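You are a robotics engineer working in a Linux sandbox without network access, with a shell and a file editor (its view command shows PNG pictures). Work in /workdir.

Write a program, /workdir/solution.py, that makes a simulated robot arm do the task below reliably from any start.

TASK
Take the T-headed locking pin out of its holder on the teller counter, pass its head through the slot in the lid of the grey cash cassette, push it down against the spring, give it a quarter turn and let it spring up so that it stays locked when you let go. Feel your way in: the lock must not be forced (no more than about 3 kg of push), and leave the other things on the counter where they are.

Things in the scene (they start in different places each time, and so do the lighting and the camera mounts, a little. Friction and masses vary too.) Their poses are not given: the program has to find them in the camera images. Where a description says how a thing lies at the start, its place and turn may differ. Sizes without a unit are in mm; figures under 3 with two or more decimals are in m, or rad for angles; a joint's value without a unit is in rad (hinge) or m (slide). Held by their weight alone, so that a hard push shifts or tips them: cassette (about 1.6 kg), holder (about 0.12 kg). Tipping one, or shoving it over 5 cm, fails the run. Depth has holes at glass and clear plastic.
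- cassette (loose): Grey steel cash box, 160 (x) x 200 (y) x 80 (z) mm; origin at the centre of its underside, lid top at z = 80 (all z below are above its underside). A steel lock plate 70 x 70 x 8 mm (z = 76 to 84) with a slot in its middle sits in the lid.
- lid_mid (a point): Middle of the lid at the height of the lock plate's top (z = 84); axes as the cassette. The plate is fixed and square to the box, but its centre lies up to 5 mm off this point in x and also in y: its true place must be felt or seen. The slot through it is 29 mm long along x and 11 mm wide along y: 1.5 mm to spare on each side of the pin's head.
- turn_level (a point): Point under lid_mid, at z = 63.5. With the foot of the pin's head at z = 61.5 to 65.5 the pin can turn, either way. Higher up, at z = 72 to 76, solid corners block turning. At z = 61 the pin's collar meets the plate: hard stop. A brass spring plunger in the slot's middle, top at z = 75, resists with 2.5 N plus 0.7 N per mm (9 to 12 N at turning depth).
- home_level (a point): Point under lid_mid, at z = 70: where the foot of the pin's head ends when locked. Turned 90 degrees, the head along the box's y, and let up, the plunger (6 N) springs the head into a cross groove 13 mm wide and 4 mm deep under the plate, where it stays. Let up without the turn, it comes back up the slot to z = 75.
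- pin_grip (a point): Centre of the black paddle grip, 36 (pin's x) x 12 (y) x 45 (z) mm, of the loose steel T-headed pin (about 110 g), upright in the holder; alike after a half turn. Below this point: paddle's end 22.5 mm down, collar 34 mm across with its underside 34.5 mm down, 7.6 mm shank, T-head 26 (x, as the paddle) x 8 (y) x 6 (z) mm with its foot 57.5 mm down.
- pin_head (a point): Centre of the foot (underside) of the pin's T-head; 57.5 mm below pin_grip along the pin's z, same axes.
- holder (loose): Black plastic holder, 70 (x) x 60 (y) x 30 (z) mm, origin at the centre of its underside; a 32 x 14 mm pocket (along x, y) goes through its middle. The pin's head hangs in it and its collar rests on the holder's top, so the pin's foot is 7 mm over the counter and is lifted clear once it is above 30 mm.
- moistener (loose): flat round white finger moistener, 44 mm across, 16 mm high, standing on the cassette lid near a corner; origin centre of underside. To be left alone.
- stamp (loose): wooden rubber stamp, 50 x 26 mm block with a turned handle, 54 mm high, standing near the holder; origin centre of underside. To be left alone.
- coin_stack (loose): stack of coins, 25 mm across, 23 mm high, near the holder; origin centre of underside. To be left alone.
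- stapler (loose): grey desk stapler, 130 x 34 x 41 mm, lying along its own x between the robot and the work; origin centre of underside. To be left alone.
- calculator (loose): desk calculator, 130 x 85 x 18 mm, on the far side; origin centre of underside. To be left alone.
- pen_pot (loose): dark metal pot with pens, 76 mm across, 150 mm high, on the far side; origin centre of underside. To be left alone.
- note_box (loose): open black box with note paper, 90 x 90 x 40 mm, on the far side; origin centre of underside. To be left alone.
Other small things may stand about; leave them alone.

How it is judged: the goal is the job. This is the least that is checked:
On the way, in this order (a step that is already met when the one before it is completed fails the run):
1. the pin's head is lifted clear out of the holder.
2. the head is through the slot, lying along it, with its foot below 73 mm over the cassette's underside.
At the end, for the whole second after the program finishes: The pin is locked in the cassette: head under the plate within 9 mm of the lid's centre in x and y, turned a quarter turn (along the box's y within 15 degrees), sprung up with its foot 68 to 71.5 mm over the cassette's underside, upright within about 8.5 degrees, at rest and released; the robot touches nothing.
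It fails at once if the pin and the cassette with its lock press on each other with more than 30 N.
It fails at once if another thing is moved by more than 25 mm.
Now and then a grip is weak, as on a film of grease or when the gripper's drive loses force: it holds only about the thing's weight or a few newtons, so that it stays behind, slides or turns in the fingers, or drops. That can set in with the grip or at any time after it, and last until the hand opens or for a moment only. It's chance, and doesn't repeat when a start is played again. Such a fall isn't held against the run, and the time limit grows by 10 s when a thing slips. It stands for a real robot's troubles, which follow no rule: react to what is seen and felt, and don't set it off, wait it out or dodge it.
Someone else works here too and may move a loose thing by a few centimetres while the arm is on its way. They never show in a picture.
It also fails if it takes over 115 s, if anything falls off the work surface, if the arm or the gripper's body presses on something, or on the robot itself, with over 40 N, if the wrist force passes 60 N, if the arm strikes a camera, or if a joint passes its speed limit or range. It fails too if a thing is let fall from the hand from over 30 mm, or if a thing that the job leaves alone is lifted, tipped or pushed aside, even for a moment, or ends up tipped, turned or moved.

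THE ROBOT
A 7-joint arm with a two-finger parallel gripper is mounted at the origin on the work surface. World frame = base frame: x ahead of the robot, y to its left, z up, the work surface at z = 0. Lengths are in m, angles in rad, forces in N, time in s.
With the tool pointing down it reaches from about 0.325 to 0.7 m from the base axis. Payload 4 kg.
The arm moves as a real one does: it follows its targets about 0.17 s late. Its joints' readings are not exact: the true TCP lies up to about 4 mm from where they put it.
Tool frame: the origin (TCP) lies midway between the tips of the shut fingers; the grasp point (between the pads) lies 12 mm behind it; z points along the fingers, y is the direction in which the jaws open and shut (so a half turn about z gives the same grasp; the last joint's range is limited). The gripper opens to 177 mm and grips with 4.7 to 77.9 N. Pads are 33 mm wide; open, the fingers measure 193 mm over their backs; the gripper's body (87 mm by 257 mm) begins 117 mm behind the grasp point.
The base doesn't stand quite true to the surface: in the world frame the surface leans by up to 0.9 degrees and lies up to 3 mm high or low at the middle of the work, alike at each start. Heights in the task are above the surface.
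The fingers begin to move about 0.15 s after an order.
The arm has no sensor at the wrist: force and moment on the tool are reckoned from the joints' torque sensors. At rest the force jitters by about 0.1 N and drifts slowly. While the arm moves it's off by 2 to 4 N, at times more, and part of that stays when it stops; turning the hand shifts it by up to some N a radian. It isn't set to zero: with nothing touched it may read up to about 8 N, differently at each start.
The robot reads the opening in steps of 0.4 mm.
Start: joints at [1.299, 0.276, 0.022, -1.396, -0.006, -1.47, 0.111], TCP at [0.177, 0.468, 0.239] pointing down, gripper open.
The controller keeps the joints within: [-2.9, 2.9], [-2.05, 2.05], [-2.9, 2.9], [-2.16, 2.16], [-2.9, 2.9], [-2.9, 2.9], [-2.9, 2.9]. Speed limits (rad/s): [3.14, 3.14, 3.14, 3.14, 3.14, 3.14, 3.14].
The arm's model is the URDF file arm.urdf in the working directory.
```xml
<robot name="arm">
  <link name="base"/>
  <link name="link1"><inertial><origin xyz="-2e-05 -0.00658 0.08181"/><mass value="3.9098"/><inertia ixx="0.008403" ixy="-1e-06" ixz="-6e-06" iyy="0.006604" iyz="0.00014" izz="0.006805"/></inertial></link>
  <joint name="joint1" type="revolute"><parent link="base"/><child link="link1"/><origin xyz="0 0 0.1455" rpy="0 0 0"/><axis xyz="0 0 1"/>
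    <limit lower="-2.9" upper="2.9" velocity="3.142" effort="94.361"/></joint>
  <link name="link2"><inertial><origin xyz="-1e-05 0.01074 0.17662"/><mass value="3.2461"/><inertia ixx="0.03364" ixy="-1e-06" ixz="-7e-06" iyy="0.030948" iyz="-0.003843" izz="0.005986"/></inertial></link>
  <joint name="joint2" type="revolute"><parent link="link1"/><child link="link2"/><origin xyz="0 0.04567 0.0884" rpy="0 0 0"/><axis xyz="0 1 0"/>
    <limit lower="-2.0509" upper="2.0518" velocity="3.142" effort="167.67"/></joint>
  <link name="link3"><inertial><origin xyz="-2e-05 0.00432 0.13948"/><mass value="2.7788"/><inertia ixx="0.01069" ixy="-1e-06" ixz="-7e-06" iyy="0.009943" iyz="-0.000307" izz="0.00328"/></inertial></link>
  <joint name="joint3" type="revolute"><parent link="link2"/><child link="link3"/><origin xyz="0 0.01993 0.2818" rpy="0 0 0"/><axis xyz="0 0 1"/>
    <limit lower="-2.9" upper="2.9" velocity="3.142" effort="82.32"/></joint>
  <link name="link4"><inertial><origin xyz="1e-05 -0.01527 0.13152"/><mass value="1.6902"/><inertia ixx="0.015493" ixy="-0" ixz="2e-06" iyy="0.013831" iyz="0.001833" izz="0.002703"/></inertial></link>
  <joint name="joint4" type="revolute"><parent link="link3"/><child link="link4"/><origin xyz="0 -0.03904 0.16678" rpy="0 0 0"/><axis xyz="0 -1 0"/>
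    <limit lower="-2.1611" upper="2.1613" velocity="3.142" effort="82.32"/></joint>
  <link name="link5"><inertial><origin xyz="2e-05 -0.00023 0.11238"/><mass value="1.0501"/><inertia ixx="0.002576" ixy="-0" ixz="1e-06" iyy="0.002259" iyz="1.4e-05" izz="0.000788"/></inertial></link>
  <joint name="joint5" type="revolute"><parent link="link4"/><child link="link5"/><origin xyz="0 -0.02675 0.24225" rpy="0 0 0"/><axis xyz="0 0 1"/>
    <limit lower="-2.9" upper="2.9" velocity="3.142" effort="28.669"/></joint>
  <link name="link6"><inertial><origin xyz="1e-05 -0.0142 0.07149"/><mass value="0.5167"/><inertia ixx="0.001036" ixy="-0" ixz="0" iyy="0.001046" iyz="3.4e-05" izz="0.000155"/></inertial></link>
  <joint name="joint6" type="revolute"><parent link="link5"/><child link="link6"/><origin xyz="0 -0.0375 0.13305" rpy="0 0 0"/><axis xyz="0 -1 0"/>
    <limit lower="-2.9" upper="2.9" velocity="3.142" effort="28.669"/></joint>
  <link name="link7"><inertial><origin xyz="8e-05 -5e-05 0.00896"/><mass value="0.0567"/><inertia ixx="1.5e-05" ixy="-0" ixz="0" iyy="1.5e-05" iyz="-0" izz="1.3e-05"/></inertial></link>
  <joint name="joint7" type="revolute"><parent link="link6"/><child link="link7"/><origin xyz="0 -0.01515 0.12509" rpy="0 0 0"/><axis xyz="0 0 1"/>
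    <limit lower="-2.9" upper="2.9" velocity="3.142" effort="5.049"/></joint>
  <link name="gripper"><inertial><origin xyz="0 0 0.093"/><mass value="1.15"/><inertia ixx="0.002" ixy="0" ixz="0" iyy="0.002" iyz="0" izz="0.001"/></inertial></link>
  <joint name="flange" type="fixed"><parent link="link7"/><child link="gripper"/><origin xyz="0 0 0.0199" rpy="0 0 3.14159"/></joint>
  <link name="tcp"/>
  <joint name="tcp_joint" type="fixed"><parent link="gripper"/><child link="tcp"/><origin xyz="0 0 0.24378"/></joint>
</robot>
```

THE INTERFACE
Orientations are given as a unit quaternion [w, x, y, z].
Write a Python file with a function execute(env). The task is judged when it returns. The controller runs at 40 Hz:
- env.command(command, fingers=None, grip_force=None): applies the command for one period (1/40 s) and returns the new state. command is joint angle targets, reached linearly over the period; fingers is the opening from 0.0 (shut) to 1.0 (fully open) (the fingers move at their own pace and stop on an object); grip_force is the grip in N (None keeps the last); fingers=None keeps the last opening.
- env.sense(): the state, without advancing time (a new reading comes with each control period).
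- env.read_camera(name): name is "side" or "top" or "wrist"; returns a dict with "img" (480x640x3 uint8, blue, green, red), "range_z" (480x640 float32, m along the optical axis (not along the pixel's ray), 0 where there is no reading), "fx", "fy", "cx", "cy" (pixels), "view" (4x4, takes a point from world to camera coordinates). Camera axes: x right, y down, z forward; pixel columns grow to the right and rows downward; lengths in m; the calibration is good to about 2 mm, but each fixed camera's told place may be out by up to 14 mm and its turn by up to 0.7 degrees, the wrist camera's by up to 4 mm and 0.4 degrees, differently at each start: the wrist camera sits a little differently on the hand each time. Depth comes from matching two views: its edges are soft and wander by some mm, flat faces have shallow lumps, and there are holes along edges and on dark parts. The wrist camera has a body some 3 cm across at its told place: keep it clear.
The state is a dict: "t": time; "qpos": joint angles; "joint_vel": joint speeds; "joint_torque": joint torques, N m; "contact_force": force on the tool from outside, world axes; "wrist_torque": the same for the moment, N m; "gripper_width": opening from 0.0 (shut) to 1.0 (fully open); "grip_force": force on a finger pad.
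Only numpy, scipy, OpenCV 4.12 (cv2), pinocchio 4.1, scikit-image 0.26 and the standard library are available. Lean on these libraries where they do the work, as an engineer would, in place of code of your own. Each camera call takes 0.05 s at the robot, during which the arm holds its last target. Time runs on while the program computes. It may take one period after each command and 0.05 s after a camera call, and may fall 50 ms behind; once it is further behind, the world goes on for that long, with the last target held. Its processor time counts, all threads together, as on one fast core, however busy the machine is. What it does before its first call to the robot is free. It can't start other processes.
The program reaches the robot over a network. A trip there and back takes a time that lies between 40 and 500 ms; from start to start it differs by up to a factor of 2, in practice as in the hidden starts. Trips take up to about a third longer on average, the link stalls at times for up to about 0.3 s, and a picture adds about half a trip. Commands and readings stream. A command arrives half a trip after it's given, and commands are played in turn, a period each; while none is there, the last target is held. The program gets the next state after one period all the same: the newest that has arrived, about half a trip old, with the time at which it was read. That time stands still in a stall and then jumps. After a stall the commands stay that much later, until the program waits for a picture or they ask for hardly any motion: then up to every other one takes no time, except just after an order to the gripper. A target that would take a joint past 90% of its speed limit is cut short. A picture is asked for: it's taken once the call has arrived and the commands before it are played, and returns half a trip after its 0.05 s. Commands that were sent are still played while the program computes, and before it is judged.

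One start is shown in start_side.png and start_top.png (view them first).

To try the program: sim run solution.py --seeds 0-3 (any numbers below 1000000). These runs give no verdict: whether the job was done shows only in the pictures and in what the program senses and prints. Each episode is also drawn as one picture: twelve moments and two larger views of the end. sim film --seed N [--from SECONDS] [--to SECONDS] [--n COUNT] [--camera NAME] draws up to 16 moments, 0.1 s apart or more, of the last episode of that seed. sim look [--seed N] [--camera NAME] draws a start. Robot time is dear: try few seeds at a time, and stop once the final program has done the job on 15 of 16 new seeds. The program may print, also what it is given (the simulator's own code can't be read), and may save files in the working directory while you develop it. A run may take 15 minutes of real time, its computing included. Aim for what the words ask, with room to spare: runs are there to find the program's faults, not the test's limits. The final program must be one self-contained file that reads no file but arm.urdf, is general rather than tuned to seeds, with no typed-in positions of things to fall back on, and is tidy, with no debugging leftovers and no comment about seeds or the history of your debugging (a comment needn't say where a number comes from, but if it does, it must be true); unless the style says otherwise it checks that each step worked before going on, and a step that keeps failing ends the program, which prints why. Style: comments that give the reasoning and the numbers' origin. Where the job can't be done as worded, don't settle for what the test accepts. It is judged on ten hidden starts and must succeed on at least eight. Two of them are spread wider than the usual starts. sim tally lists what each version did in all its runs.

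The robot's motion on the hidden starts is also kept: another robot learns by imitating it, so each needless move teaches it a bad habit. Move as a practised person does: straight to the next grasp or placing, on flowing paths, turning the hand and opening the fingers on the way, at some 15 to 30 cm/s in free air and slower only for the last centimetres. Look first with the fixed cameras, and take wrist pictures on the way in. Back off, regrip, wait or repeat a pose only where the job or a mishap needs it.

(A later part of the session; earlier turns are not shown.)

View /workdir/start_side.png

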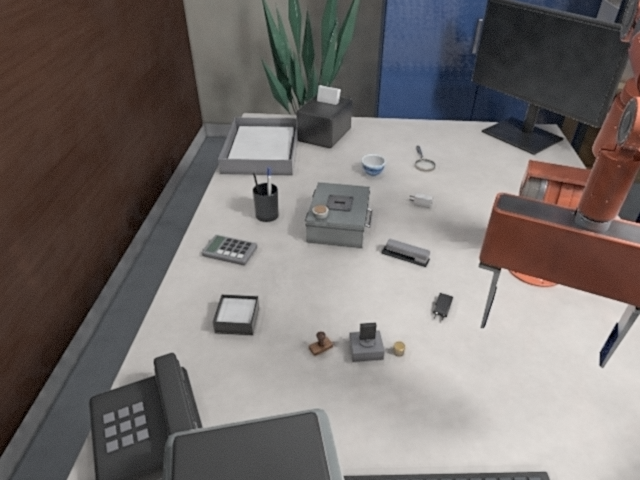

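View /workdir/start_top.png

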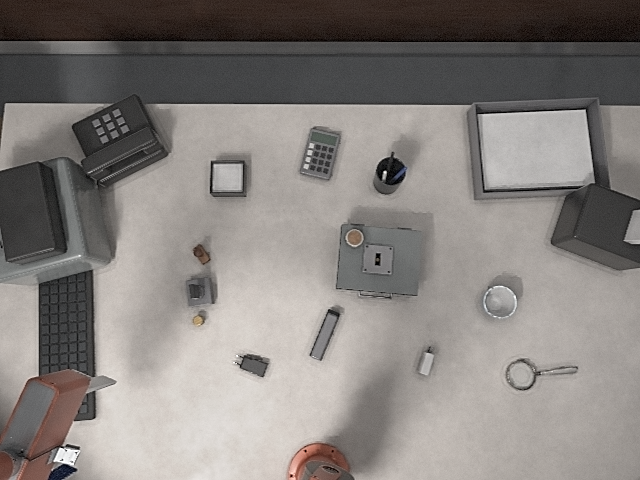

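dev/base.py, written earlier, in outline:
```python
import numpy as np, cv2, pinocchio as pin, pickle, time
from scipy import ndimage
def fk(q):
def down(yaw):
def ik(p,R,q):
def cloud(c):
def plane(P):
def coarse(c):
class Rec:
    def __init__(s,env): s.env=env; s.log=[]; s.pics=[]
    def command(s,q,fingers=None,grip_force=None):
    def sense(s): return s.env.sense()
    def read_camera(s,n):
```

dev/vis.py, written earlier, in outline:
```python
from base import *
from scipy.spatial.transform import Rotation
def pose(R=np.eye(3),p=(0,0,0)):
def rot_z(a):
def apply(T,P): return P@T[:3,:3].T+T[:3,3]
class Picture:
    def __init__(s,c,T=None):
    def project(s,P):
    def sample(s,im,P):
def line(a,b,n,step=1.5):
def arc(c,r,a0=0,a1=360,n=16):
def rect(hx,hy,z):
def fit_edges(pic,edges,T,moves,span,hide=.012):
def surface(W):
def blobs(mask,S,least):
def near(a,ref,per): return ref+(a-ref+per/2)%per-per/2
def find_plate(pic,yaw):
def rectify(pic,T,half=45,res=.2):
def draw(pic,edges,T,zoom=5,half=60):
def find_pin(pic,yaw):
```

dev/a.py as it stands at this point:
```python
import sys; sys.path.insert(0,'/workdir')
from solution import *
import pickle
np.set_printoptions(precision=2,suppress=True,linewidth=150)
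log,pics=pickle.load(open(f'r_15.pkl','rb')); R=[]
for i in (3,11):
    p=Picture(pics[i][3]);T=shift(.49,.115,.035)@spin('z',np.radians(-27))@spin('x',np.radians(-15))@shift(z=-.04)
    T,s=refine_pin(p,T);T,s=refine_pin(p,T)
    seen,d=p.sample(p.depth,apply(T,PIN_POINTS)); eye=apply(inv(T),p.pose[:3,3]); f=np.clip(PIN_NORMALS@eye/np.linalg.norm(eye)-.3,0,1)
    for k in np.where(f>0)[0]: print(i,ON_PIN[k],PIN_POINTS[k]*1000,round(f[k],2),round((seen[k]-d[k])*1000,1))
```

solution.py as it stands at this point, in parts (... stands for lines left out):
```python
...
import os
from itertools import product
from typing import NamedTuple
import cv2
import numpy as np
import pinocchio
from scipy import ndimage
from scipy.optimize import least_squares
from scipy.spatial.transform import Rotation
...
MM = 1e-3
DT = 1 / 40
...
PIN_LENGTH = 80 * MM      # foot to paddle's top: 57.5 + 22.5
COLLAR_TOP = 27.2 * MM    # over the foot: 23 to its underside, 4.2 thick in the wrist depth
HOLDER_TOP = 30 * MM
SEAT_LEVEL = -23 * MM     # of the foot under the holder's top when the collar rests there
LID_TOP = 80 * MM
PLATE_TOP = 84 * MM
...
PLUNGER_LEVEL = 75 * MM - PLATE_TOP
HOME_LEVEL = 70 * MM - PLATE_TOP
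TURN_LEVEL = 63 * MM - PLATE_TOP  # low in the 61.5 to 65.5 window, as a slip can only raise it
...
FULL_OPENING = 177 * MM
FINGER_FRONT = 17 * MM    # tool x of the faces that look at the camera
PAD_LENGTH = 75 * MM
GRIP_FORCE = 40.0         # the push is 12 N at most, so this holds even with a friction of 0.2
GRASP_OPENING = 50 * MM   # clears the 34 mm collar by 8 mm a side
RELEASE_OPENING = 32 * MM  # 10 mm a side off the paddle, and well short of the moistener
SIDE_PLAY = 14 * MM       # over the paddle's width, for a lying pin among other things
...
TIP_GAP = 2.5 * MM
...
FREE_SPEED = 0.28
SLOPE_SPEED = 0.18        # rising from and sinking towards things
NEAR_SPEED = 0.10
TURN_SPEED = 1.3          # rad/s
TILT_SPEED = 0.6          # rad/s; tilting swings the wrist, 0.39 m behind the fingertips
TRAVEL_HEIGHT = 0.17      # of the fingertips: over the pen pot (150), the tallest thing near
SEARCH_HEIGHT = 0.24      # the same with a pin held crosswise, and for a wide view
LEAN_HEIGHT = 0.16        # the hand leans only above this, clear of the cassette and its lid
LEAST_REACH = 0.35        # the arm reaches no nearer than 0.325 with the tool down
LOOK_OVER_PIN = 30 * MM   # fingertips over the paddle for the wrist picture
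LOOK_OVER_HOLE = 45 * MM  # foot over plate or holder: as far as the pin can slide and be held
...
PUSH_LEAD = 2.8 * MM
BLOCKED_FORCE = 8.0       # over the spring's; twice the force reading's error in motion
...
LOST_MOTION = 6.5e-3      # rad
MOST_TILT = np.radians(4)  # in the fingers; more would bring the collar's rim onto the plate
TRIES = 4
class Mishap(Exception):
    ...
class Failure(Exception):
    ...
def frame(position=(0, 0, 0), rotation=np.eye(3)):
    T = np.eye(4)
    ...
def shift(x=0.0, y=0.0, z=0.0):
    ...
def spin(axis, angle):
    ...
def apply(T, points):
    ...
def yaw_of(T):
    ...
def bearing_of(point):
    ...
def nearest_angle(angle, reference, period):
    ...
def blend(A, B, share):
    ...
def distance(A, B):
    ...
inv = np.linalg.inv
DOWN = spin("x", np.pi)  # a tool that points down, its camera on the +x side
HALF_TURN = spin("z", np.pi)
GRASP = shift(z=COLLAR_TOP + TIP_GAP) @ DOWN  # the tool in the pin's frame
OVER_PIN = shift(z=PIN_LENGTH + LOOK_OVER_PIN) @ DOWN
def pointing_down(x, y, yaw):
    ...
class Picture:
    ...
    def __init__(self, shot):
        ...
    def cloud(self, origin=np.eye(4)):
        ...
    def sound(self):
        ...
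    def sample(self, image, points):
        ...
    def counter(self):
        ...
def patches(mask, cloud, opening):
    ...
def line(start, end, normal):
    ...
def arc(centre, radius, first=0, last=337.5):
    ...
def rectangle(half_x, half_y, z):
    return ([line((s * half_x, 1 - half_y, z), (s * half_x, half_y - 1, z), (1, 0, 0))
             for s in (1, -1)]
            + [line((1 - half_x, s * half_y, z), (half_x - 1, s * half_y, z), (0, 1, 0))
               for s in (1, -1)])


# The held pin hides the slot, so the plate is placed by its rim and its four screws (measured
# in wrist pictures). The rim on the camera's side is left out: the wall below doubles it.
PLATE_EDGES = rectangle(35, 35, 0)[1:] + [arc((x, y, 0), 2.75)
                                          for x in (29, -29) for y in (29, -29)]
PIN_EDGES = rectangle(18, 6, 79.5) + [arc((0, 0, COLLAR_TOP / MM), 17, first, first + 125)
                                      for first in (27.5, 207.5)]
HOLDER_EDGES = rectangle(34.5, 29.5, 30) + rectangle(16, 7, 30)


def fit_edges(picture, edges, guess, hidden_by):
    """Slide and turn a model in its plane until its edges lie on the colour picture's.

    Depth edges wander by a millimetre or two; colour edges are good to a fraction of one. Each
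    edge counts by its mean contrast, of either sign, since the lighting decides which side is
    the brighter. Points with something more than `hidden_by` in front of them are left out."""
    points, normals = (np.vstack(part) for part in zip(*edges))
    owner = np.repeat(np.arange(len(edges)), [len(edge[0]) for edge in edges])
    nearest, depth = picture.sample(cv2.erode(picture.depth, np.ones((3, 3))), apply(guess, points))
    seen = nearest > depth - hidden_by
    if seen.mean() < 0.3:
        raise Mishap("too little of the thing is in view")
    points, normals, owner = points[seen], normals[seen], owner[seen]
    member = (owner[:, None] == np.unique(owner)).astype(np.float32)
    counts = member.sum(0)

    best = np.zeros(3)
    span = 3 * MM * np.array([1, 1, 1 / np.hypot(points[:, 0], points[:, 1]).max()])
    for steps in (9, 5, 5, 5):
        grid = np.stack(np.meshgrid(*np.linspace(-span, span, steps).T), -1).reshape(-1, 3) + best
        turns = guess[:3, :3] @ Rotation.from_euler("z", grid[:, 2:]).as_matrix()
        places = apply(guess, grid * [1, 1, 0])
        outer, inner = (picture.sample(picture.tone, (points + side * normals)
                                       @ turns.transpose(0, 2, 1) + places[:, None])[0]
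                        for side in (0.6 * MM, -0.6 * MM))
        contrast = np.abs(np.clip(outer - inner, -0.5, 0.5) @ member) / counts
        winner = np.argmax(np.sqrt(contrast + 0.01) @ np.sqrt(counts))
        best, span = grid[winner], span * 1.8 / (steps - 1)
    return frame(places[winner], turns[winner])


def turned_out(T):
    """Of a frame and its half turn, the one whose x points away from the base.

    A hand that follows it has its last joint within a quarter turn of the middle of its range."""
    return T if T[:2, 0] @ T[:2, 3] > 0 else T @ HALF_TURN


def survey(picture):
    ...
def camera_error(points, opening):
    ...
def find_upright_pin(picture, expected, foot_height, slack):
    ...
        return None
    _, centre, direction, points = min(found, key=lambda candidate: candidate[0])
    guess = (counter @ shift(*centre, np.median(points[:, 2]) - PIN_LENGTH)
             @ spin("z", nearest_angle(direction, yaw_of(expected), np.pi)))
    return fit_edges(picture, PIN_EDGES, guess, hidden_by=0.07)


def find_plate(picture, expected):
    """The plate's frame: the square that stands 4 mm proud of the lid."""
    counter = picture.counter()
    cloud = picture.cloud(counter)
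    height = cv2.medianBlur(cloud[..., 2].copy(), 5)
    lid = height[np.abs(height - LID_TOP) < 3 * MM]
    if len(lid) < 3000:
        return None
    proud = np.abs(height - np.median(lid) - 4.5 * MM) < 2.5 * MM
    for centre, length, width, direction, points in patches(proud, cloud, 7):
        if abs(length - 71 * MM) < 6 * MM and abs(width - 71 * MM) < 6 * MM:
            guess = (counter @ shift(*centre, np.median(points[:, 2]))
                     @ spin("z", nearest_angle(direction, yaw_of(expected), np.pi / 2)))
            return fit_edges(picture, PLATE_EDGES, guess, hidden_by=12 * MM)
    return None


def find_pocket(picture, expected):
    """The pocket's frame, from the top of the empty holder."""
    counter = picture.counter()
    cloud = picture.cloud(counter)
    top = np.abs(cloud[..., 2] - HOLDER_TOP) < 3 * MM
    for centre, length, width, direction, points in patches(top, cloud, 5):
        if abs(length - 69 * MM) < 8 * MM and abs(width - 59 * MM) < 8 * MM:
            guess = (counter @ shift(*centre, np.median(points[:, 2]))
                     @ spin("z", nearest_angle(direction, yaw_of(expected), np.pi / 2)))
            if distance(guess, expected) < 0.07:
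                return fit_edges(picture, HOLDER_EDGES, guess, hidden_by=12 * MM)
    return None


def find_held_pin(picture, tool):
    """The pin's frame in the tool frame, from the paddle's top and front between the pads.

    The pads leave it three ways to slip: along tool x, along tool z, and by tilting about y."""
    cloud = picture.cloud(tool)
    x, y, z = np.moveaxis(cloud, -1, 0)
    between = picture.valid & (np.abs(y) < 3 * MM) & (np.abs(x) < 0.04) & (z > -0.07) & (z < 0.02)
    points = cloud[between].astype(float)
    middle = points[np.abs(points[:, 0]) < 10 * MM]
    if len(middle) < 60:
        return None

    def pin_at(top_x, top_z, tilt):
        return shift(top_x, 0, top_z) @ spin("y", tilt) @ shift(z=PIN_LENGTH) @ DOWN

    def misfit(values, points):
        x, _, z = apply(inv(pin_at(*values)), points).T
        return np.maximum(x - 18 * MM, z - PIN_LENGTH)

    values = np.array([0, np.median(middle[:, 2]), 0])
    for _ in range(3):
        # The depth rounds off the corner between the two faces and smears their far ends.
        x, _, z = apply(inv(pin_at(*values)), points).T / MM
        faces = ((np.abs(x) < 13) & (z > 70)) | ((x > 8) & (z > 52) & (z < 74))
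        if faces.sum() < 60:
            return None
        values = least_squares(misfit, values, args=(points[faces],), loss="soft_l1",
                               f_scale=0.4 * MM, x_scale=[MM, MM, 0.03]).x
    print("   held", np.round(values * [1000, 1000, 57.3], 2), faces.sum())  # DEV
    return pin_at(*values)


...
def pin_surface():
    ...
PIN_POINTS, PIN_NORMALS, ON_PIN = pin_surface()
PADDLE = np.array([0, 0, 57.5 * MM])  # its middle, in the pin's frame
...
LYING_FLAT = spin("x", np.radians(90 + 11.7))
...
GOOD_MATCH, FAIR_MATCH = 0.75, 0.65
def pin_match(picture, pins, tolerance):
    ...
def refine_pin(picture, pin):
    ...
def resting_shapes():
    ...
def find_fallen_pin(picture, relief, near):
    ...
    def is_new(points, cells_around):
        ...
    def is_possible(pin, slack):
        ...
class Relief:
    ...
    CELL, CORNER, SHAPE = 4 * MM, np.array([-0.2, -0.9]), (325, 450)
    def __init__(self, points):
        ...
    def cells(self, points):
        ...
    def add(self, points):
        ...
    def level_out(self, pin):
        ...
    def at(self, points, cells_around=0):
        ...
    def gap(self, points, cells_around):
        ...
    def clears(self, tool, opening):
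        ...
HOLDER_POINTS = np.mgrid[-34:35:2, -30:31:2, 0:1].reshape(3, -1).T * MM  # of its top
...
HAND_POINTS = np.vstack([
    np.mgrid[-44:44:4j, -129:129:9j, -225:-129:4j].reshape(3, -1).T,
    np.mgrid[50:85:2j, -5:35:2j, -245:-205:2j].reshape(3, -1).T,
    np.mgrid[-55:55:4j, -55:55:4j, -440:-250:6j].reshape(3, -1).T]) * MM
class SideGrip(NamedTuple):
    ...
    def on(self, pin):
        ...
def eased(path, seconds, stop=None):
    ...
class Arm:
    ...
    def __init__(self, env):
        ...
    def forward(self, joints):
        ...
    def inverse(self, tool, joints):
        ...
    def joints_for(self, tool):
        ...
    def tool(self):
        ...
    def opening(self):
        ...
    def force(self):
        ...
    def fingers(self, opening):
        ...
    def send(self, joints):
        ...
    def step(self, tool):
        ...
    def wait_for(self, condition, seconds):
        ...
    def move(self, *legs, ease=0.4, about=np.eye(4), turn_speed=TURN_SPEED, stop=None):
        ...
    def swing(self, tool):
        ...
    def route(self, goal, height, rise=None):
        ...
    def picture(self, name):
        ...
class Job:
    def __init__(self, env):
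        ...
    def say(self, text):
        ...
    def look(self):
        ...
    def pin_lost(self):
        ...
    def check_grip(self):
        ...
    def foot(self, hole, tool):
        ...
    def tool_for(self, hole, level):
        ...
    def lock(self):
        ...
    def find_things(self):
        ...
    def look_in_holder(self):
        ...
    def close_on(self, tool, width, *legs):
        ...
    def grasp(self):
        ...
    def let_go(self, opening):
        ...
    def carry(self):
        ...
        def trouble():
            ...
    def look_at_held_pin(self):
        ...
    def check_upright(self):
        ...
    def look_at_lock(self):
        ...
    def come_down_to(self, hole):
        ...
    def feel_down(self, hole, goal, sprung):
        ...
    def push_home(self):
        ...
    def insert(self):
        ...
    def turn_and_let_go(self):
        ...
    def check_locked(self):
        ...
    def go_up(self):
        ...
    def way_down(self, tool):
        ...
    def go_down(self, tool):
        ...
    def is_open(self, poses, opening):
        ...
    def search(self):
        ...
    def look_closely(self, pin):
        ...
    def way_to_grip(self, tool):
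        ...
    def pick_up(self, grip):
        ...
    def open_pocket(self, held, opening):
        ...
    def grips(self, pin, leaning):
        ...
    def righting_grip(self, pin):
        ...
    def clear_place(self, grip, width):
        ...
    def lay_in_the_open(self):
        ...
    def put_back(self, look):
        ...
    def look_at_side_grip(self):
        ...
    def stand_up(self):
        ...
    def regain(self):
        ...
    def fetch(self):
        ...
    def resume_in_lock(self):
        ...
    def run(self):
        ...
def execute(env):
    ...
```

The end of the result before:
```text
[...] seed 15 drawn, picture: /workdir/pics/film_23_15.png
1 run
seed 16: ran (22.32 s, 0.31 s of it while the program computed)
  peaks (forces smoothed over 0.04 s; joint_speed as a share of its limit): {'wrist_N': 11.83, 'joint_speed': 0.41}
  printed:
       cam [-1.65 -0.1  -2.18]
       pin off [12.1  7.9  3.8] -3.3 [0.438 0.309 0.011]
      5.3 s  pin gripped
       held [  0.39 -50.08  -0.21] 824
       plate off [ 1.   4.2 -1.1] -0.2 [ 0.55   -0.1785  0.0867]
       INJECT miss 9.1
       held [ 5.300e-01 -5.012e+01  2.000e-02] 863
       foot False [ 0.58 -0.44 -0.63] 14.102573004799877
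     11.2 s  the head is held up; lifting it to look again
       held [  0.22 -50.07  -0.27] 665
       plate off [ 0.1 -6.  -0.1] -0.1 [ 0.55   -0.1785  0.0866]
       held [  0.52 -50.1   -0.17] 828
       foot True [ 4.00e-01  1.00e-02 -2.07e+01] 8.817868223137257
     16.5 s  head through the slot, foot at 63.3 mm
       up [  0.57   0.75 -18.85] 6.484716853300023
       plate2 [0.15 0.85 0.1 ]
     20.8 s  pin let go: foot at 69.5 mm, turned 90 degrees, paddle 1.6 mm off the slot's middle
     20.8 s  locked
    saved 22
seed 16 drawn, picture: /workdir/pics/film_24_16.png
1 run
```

```bash
cd /workdir/dev; cat > crop.py <<'E'
from base import *
import sys
rows=[]
for a in sys.argv[1:]:
    k,js=a.split(':'); log,pics=pickle.load(open(f'r_{k}.pkl','rb'))
    rows.append(np.hstack([cv2.resize(cv2.convertScaleAbs(pics[int(j)][3]['img'][150:380,190:420],alpha=1.5),None,fx=2,fy=2) for j in js.split(',')]))
cv2.imwrite('m.png',np.vstack(rows))
E
python3 crop.py 19:3,4,5,6 18:8,9,10,11 20:2,3,4,5 21:-4,-3,-2,-1
```

View /workdir/dev/m.png

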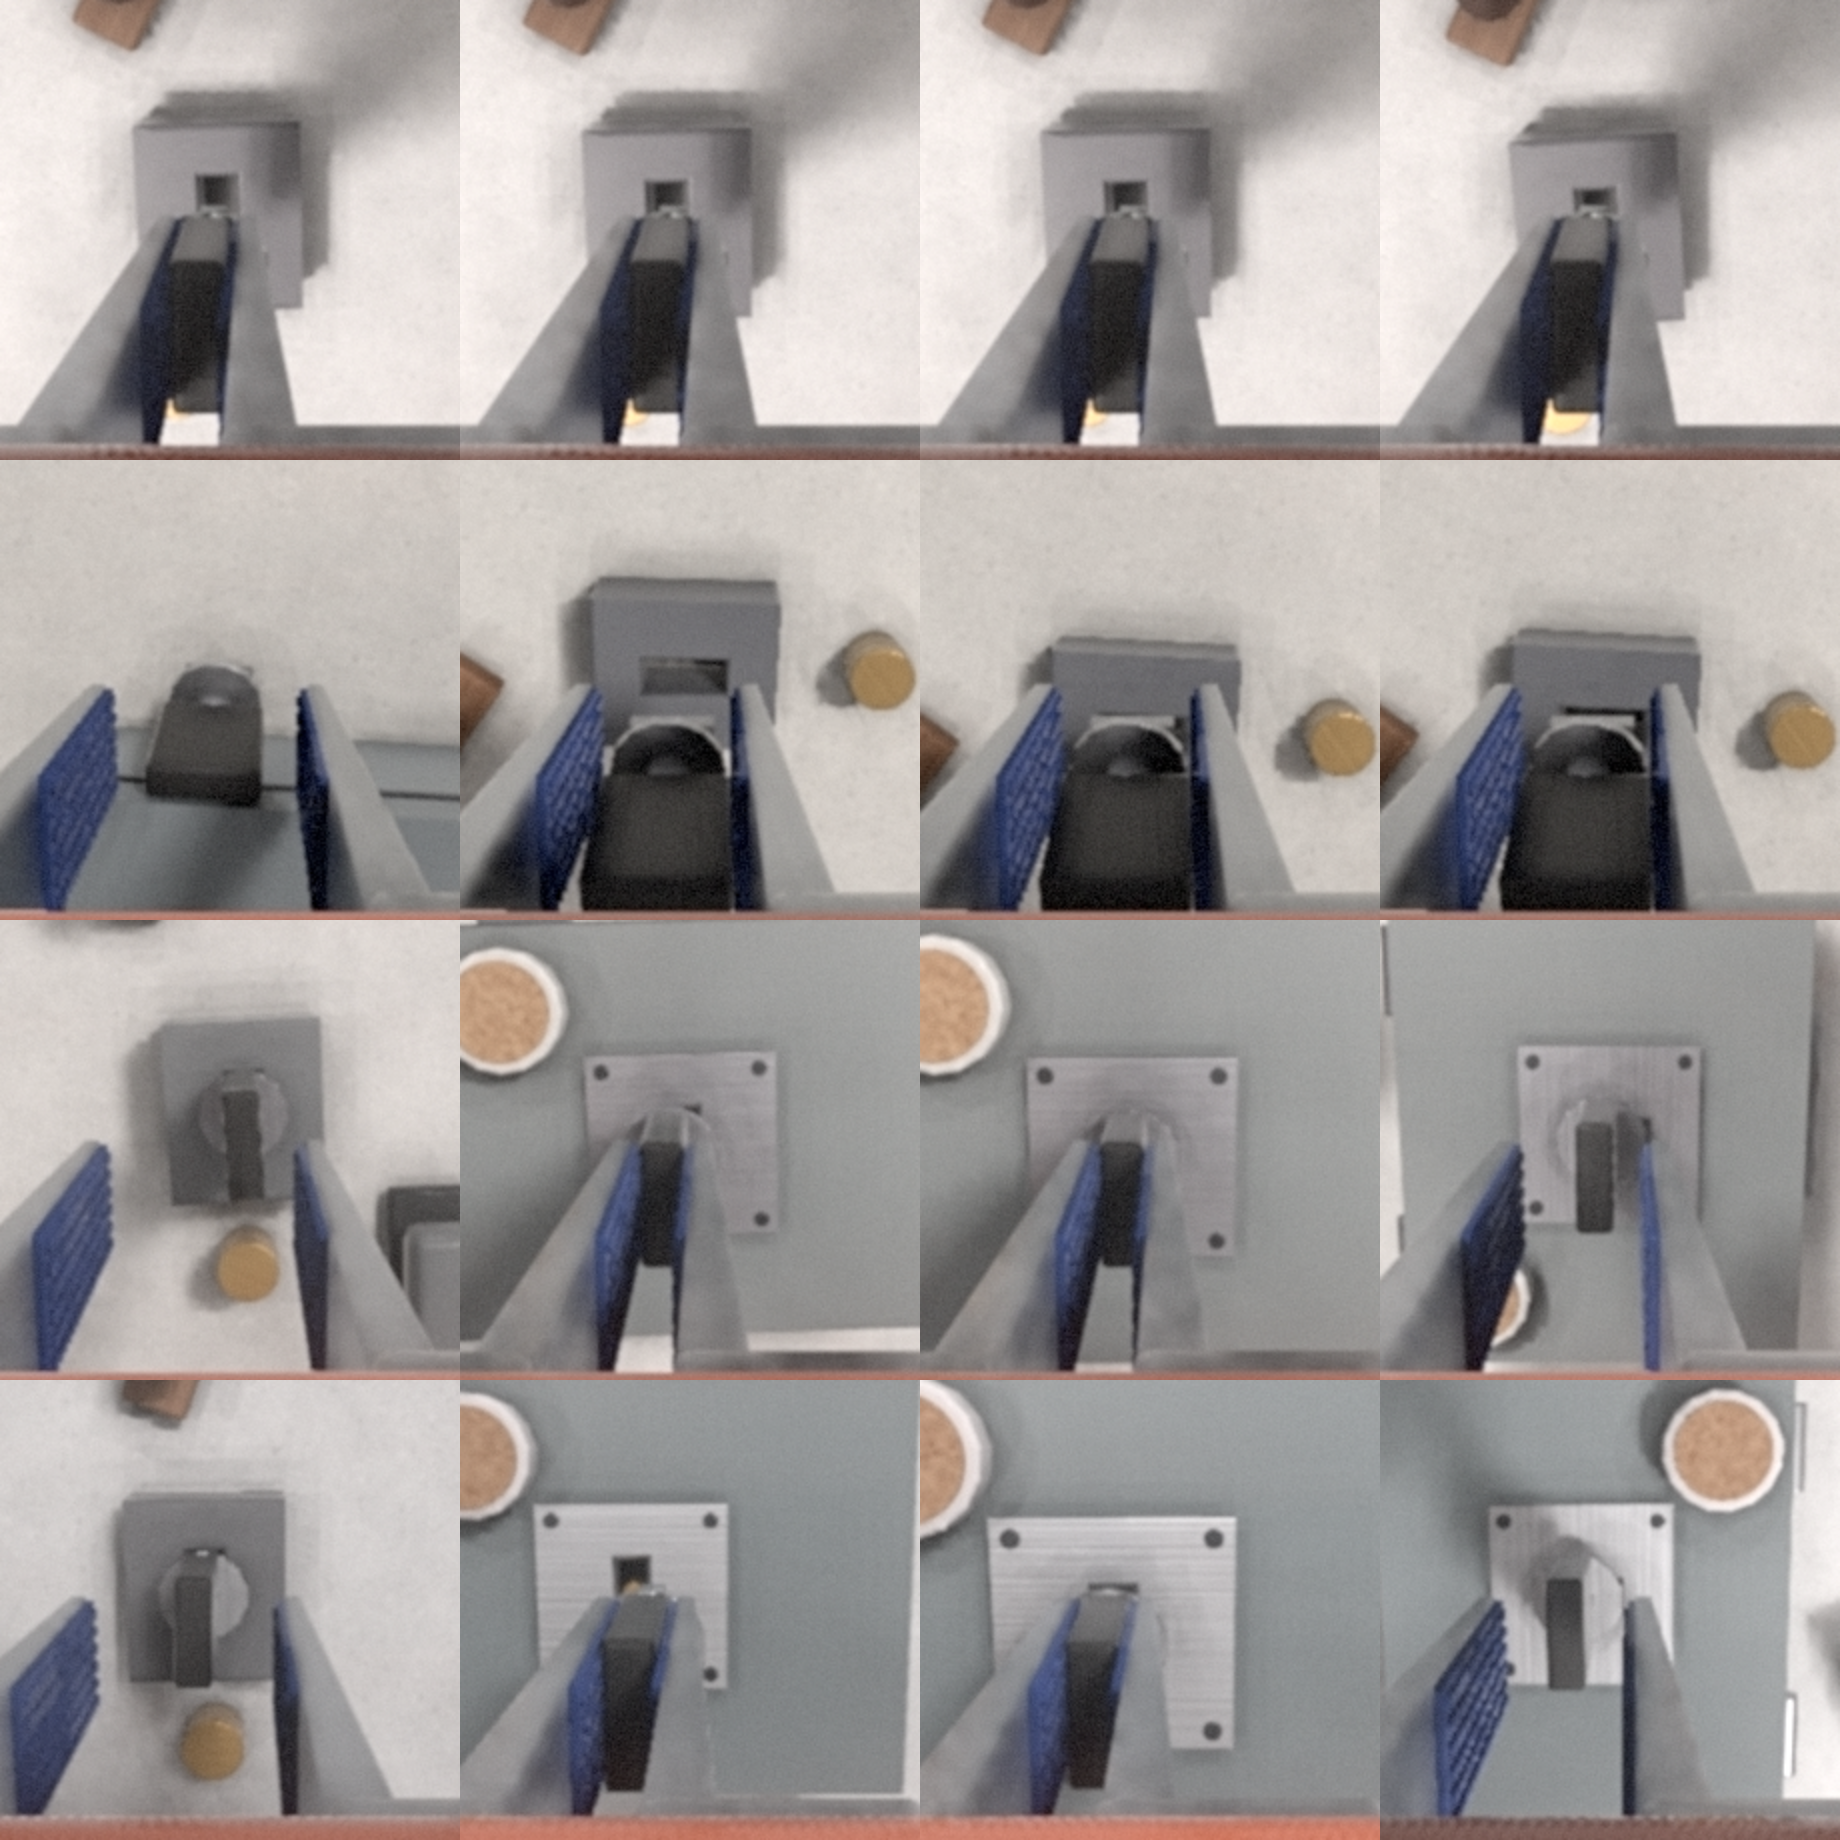

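```bash
cd /workdir; python3 - <<'E'
s=open('solution.py').read()
a=s.index("def fit_edges"); b=s.index("def turned_out")
s=s[:a]+'''def slide_to_best(guess, points, score, span):
    """Slide and turn a model in its plane, on ever finer grids, to where it scores best.

    `score` takes the model's points in the world, one set for each place that is tried."""
    best = np.zeros(3)
    span = span * np.array([1, 1, 1 / np.hypot(points[:, 0], points[:, 1]).max()])
    for steps in (9, 5, 5, 5):
        grid = np.stack(np.meshgrid(*np.linspace(-span, span, steps).T), -1).reshape(-1, 3) + best
        turns = guess[:3, :3] @ Rotation.from_euler("z", grid[:, 2:]).as_matrix()
        places = apply(guess, grid * [1, 1, 0])
        scores = score(points @ turns.transpose(0, 2, 1) + places[:, None])
        winner = np.argmax(scores)
        best, span = grid[winner], span * 1.8 / (steps - 1)
    return frame(places[winner], turns[winner]), scores[winner]


def fit_edges(picture, edges, guess, hidden_by):
    """Move a model until its edges lie on the colour picture's.

    Depth edges wander by a millimetre or two; colour edges are good to a fraction of one. Each
    edge counts by its mean contrast, of either sign, since the lighting decides which side is
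    the brighter. Points with something more than `hidden_by` in front of them are left out."""
    points, normals = (np.vstack(part) for part in zip(*edges))
    owner = np.repeat(np.arange(len(edges)), [len(edge[0]) for edge in edges])
    nearest, depth = picture.sample(cv2.erode(picture.depth, np.ones((3, 3))), apply(guess, points))
    seen = nearest > depth - hidden_by
    if seen.mean() < 0.2:
        return guess
    member = (owner[seen, None] == np.unique(owner[seen])).astype(np.float32)
    counts = member.sum(0)

    def score(placed):
        outer, inner = np.split(picture.sample(picture.tone, placed)[0], 2, axis=1)
        contrast = np.abs(np.clip(outer - inner, -0.5, 0.5) @ member) / counts
        return np.sqrt(contrast + 0.01) @ np.sqrt(counts)

    both_sides = [(points + side * normals)[seen] for side in (0.6 * MM, -0.6 * MM)]
    return slide_to_best(guess, np.vstack(both_sides), score, 3 * MM)[0]


def find_top(picture, counter, mask, size, expected):
    """The frame of a raised, level rectangle that the hand may partly hide, or None.

    Just inside its rim the depth has to lie in its plane, and just outside it beyond."""
    half_x, half_y = np.divide(size, 2)
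    rims = [np.vstack([edge[0][::3] for edge in rectangle(half_x + out, half_y + out, 0)])
            for out in (-7, -4, -1.5, 1.5, 4, 7)]
    points = np.vstack(rims)
    inside = np.arange(len(points)) < sum(map(len, rims[:3]))

    def score(placed):
        seen, depth = picture.sample(picture.depth, placed)
        lower = np.clip((seen - depth) / (2 * MM) - 1, -1, 1)  # -1 in the plane, 1 well beyond it
        return (np.where(inside, -lower, lower) * (seen > depth - 3 * MM)).mean(1)

    best, most = None, 0.35  # all of the rim would give 1, a flat face 0
    for centre, length, width, direction, patch in patches(mask, picture.cloud(counter), 5):
        if not (0.7 < length / MM / size[0] < 1.3 and 0.3 < width / MM / size[1] < 1.3):
            continue
        place = counter @ shift(*centre, np.median(patch[:, 2]))
        if distance(place, expected) > 0.12:
            continue
        for yaw in (yaw_of(expected), nearest_angle(direction, yaw_of(expected), np.pi / 2)):
            top, fit = slide_to_best(place @ spin("z", yaw), points, score, 10 * MM)
            print("      top", round(fit, 2), top[:3, 3].round(4), np.degrees(yaw_of(top)).round(1))  # DEV2
            if fit > most:
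                best, most = top, fit
    return best


'''+s[b:]
a=s.index("def find_plate"); b=s.index("def find_held_pin")
s=s[:a]+'''def find_plate(picture, expected):
    """The plate's frame: the square that stands 4 mm proud of the lid."""
    counter = picture.counter()
    height = cv2.medianBlur(picture.cloud(counter)[..., 2].copy(), 5)
    lid = height[np.abs(height - LID_TOP) < 3 * MM]
    if len(lid) < 3000:
        return None
    proud = np.abs(height - np.median(lid) - 4.5 * MM) < 2.5 * MM
    plate = find_top(picture, counter, proud, (70, 70), expected)
    return None if plate is None else fit_edges(picture, PLATE_EDGES, plate, hidden_by=12 * MM)


def find_pocket(picture, expected):
    """The pocket's frame, from the top of the empty holder. Depth alone will do for its 3 mm
    of play."""
    counter = picture.counter()
    level = np.abs(picture.cloud(counter)[..., 2] - HOLDER_TOP) < 3 * MM
    return find_top(picture, counter, level, (70, 60), expected)


'''+s[b:]
s=s.replace("HOLDER_EDGES = rectangle(34.5, 29.5, 30) + rectangle(16, 7, 30)\n","")
open('solution.py','w').write(s)
E
cd dev; cat > a.py <<'E'
import sys; sys.path.insert(0,'/workdir')
from solution import *
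import solution,pickle,time
from vis import draw
np.set_printoptions(precision=4,suppress=True,linewidth=150)
class Pw:
    def __init__(s,p,c): s.img=c['img'];s.p=p
    def project(s,P): L=apply(inv(s.p.pose),P); return L[:,:2]/L[:,2:]*s.p.focal+s.p.centre,0
R=[]
for k,js,kind in ((19,(3,4,6),0),(18,(9,10),0),(16,(7,),0),(20,(3,4,5),1),(21,(-3,-2,-1),1),(22,(-3,-2,-1),1)):
    log,pics=pickle.load(open(f'r_{k}.pkl','rb')); pin,plate=survey(Picture(pics[1][3]))
    class E:
        def sense(s): return log[0][2]
    X=inv(Arm(E()).tool)@inv(pics[0][3]['view']); p=Picture(pics[2][3]); e=camera_error(p.cloud(p.pose@inv(X)),pics[2][2]['gripper_width']*.177)
    for j in js:
        c=pics[j][3];p=Picture(c); tool=p.pose@inv(X); p.pose=tool@shift(*-e)@X; t=time.time()
        T=find_plate(p,plate) if kind else find_pocket(p,pin); print(k,j,T[:3,3],np.degrees(yaw_of(T)).round(1),round(time.time()-t,3))
        R.append(draw(Pw(p,c),PLATE_EDGES if kind else rectangle(35,30,0)+rectangle(16,7,0),T,zoom=3,half=70))
cv2.imwrite('m.png',np.vstack([np.hstack(R[i:i+5]) for i in(0,5,10)]))
E
OMP_NUM_THREADS=1 python3 a.py
```

View /workdir/dev/m.png

```text
      top 0.62 [0.621  0.2418 0.0314] -34.4
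      top 0.62 [0.6209 0.242  0.0314] -34.8
19 3 [0.621  0.2418 0.0314] -34.4 0.059
      top 0.62 [0.6211 0.2419 0.0313] -35.3
      top 0.62 [0.621  0.242  0.0313] -35.6
19 4 [0.6211 0.2419 0.0313] -35.3 0.055
      top 0.6 [0.6208 0.2424 0.0314] -36.0
      top 0.6 [0.6212 0.2425 0.0314] -32.8
19 6 [0.6208 0.2424 0.0314] -36.0 0.044
      top 0.54 [ 0.3966 -0.2389  0.0334] -25.3
      top 0.55 [ 0.3966 -0.2389  0.0334] -25.3
18 9 [ 0.3966 -0.2389  0.0334] -25.3 0.047
      top 0.35 [ 0.3924 -0.2393  0.0335] -17.0
      top 0.34 [ 0.3942 -0.2408  0.0335] -15.1
18 10 [ 0.3924 -0.2393  0.0335] -17.0 0.041
      top 0.86 [0.53   0.2471 0.0334] -26.6
      top 0.86 [0.5293 0.2471 0.0334] -27.7
16 7 [0.5293 0.2471 0.0334] -27.7 0.047
      top 0.64 [ 0.6144 -0.1207  0.0857] 20.9
      top 0.64 [ 0.6144 -0.1207  0.0857] 21.0
20 3 [ 0.6138 -0.1206  0.0857] 21.2 0.063
      top 0.65 [ 0.6143 -0.1212  0.0857] 21.1
      top 0.65 [ 0.6143 -0.1211  0.0857] 21.0
20 4 [ 0.6137 -0.1208  0.0857] 21.1 0.066
      top 0.61 [ 0.6093 -0.1211  0.0858] 22.2
      top 0.61 [ 0.6093 -0.1217  0.0858] 21.6
20 5 [ 0.6098 -0.1205  0.0858] 20.7 0.07
      top 0.63 [0.6177 0.3191 0.0863] -24.2
      top 0.63 [0.6177 0.3191 0.0863] -24.1
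21 -3 [0.6171 0.3208 0.0863] -25.7 0.067
      top 0.64 [0.6179 0.3195 0.0862] -26.3
      top 0.64 [0.6179 0.3195 0.0862] -26.3
21 -2 [0.6175 0.3197 0.0862] -25.5 0.067
      top 0.57 [0.6152 0.3181 0.0863] -24.9
      top 0.56 [0.615  0.3182 0.0864] -24.7
21 -1 [0.6144 0.3178 0.0864] -25.6 0.065
      top 0.65 [ 0.5502 -0.1782  0.0865] -8.6
      top 0.65 [ 0.5504 -0.1782  0.0865] -8.4
22 -3 [ 0.55   -0.1785  0.0865] -8.3 0.068
      top 0.67 [ 0.5504 -0.1785  0.0865] -8.9
      top 0.67 [ 0.5504 -0.1785  0.0865] -9.0
22 -2 [ 0.5501 -0.1787  0.0865] -8.3 0.071
      top 0.62 [ 0.5498 -0.1779  0.0866] -6.7
      top 0.63 [ 0.5498 -0.1779  0.0866] -6.9
22 -1 [ 0.5503 -0.1777  0.0866] -8.5 0.071
```

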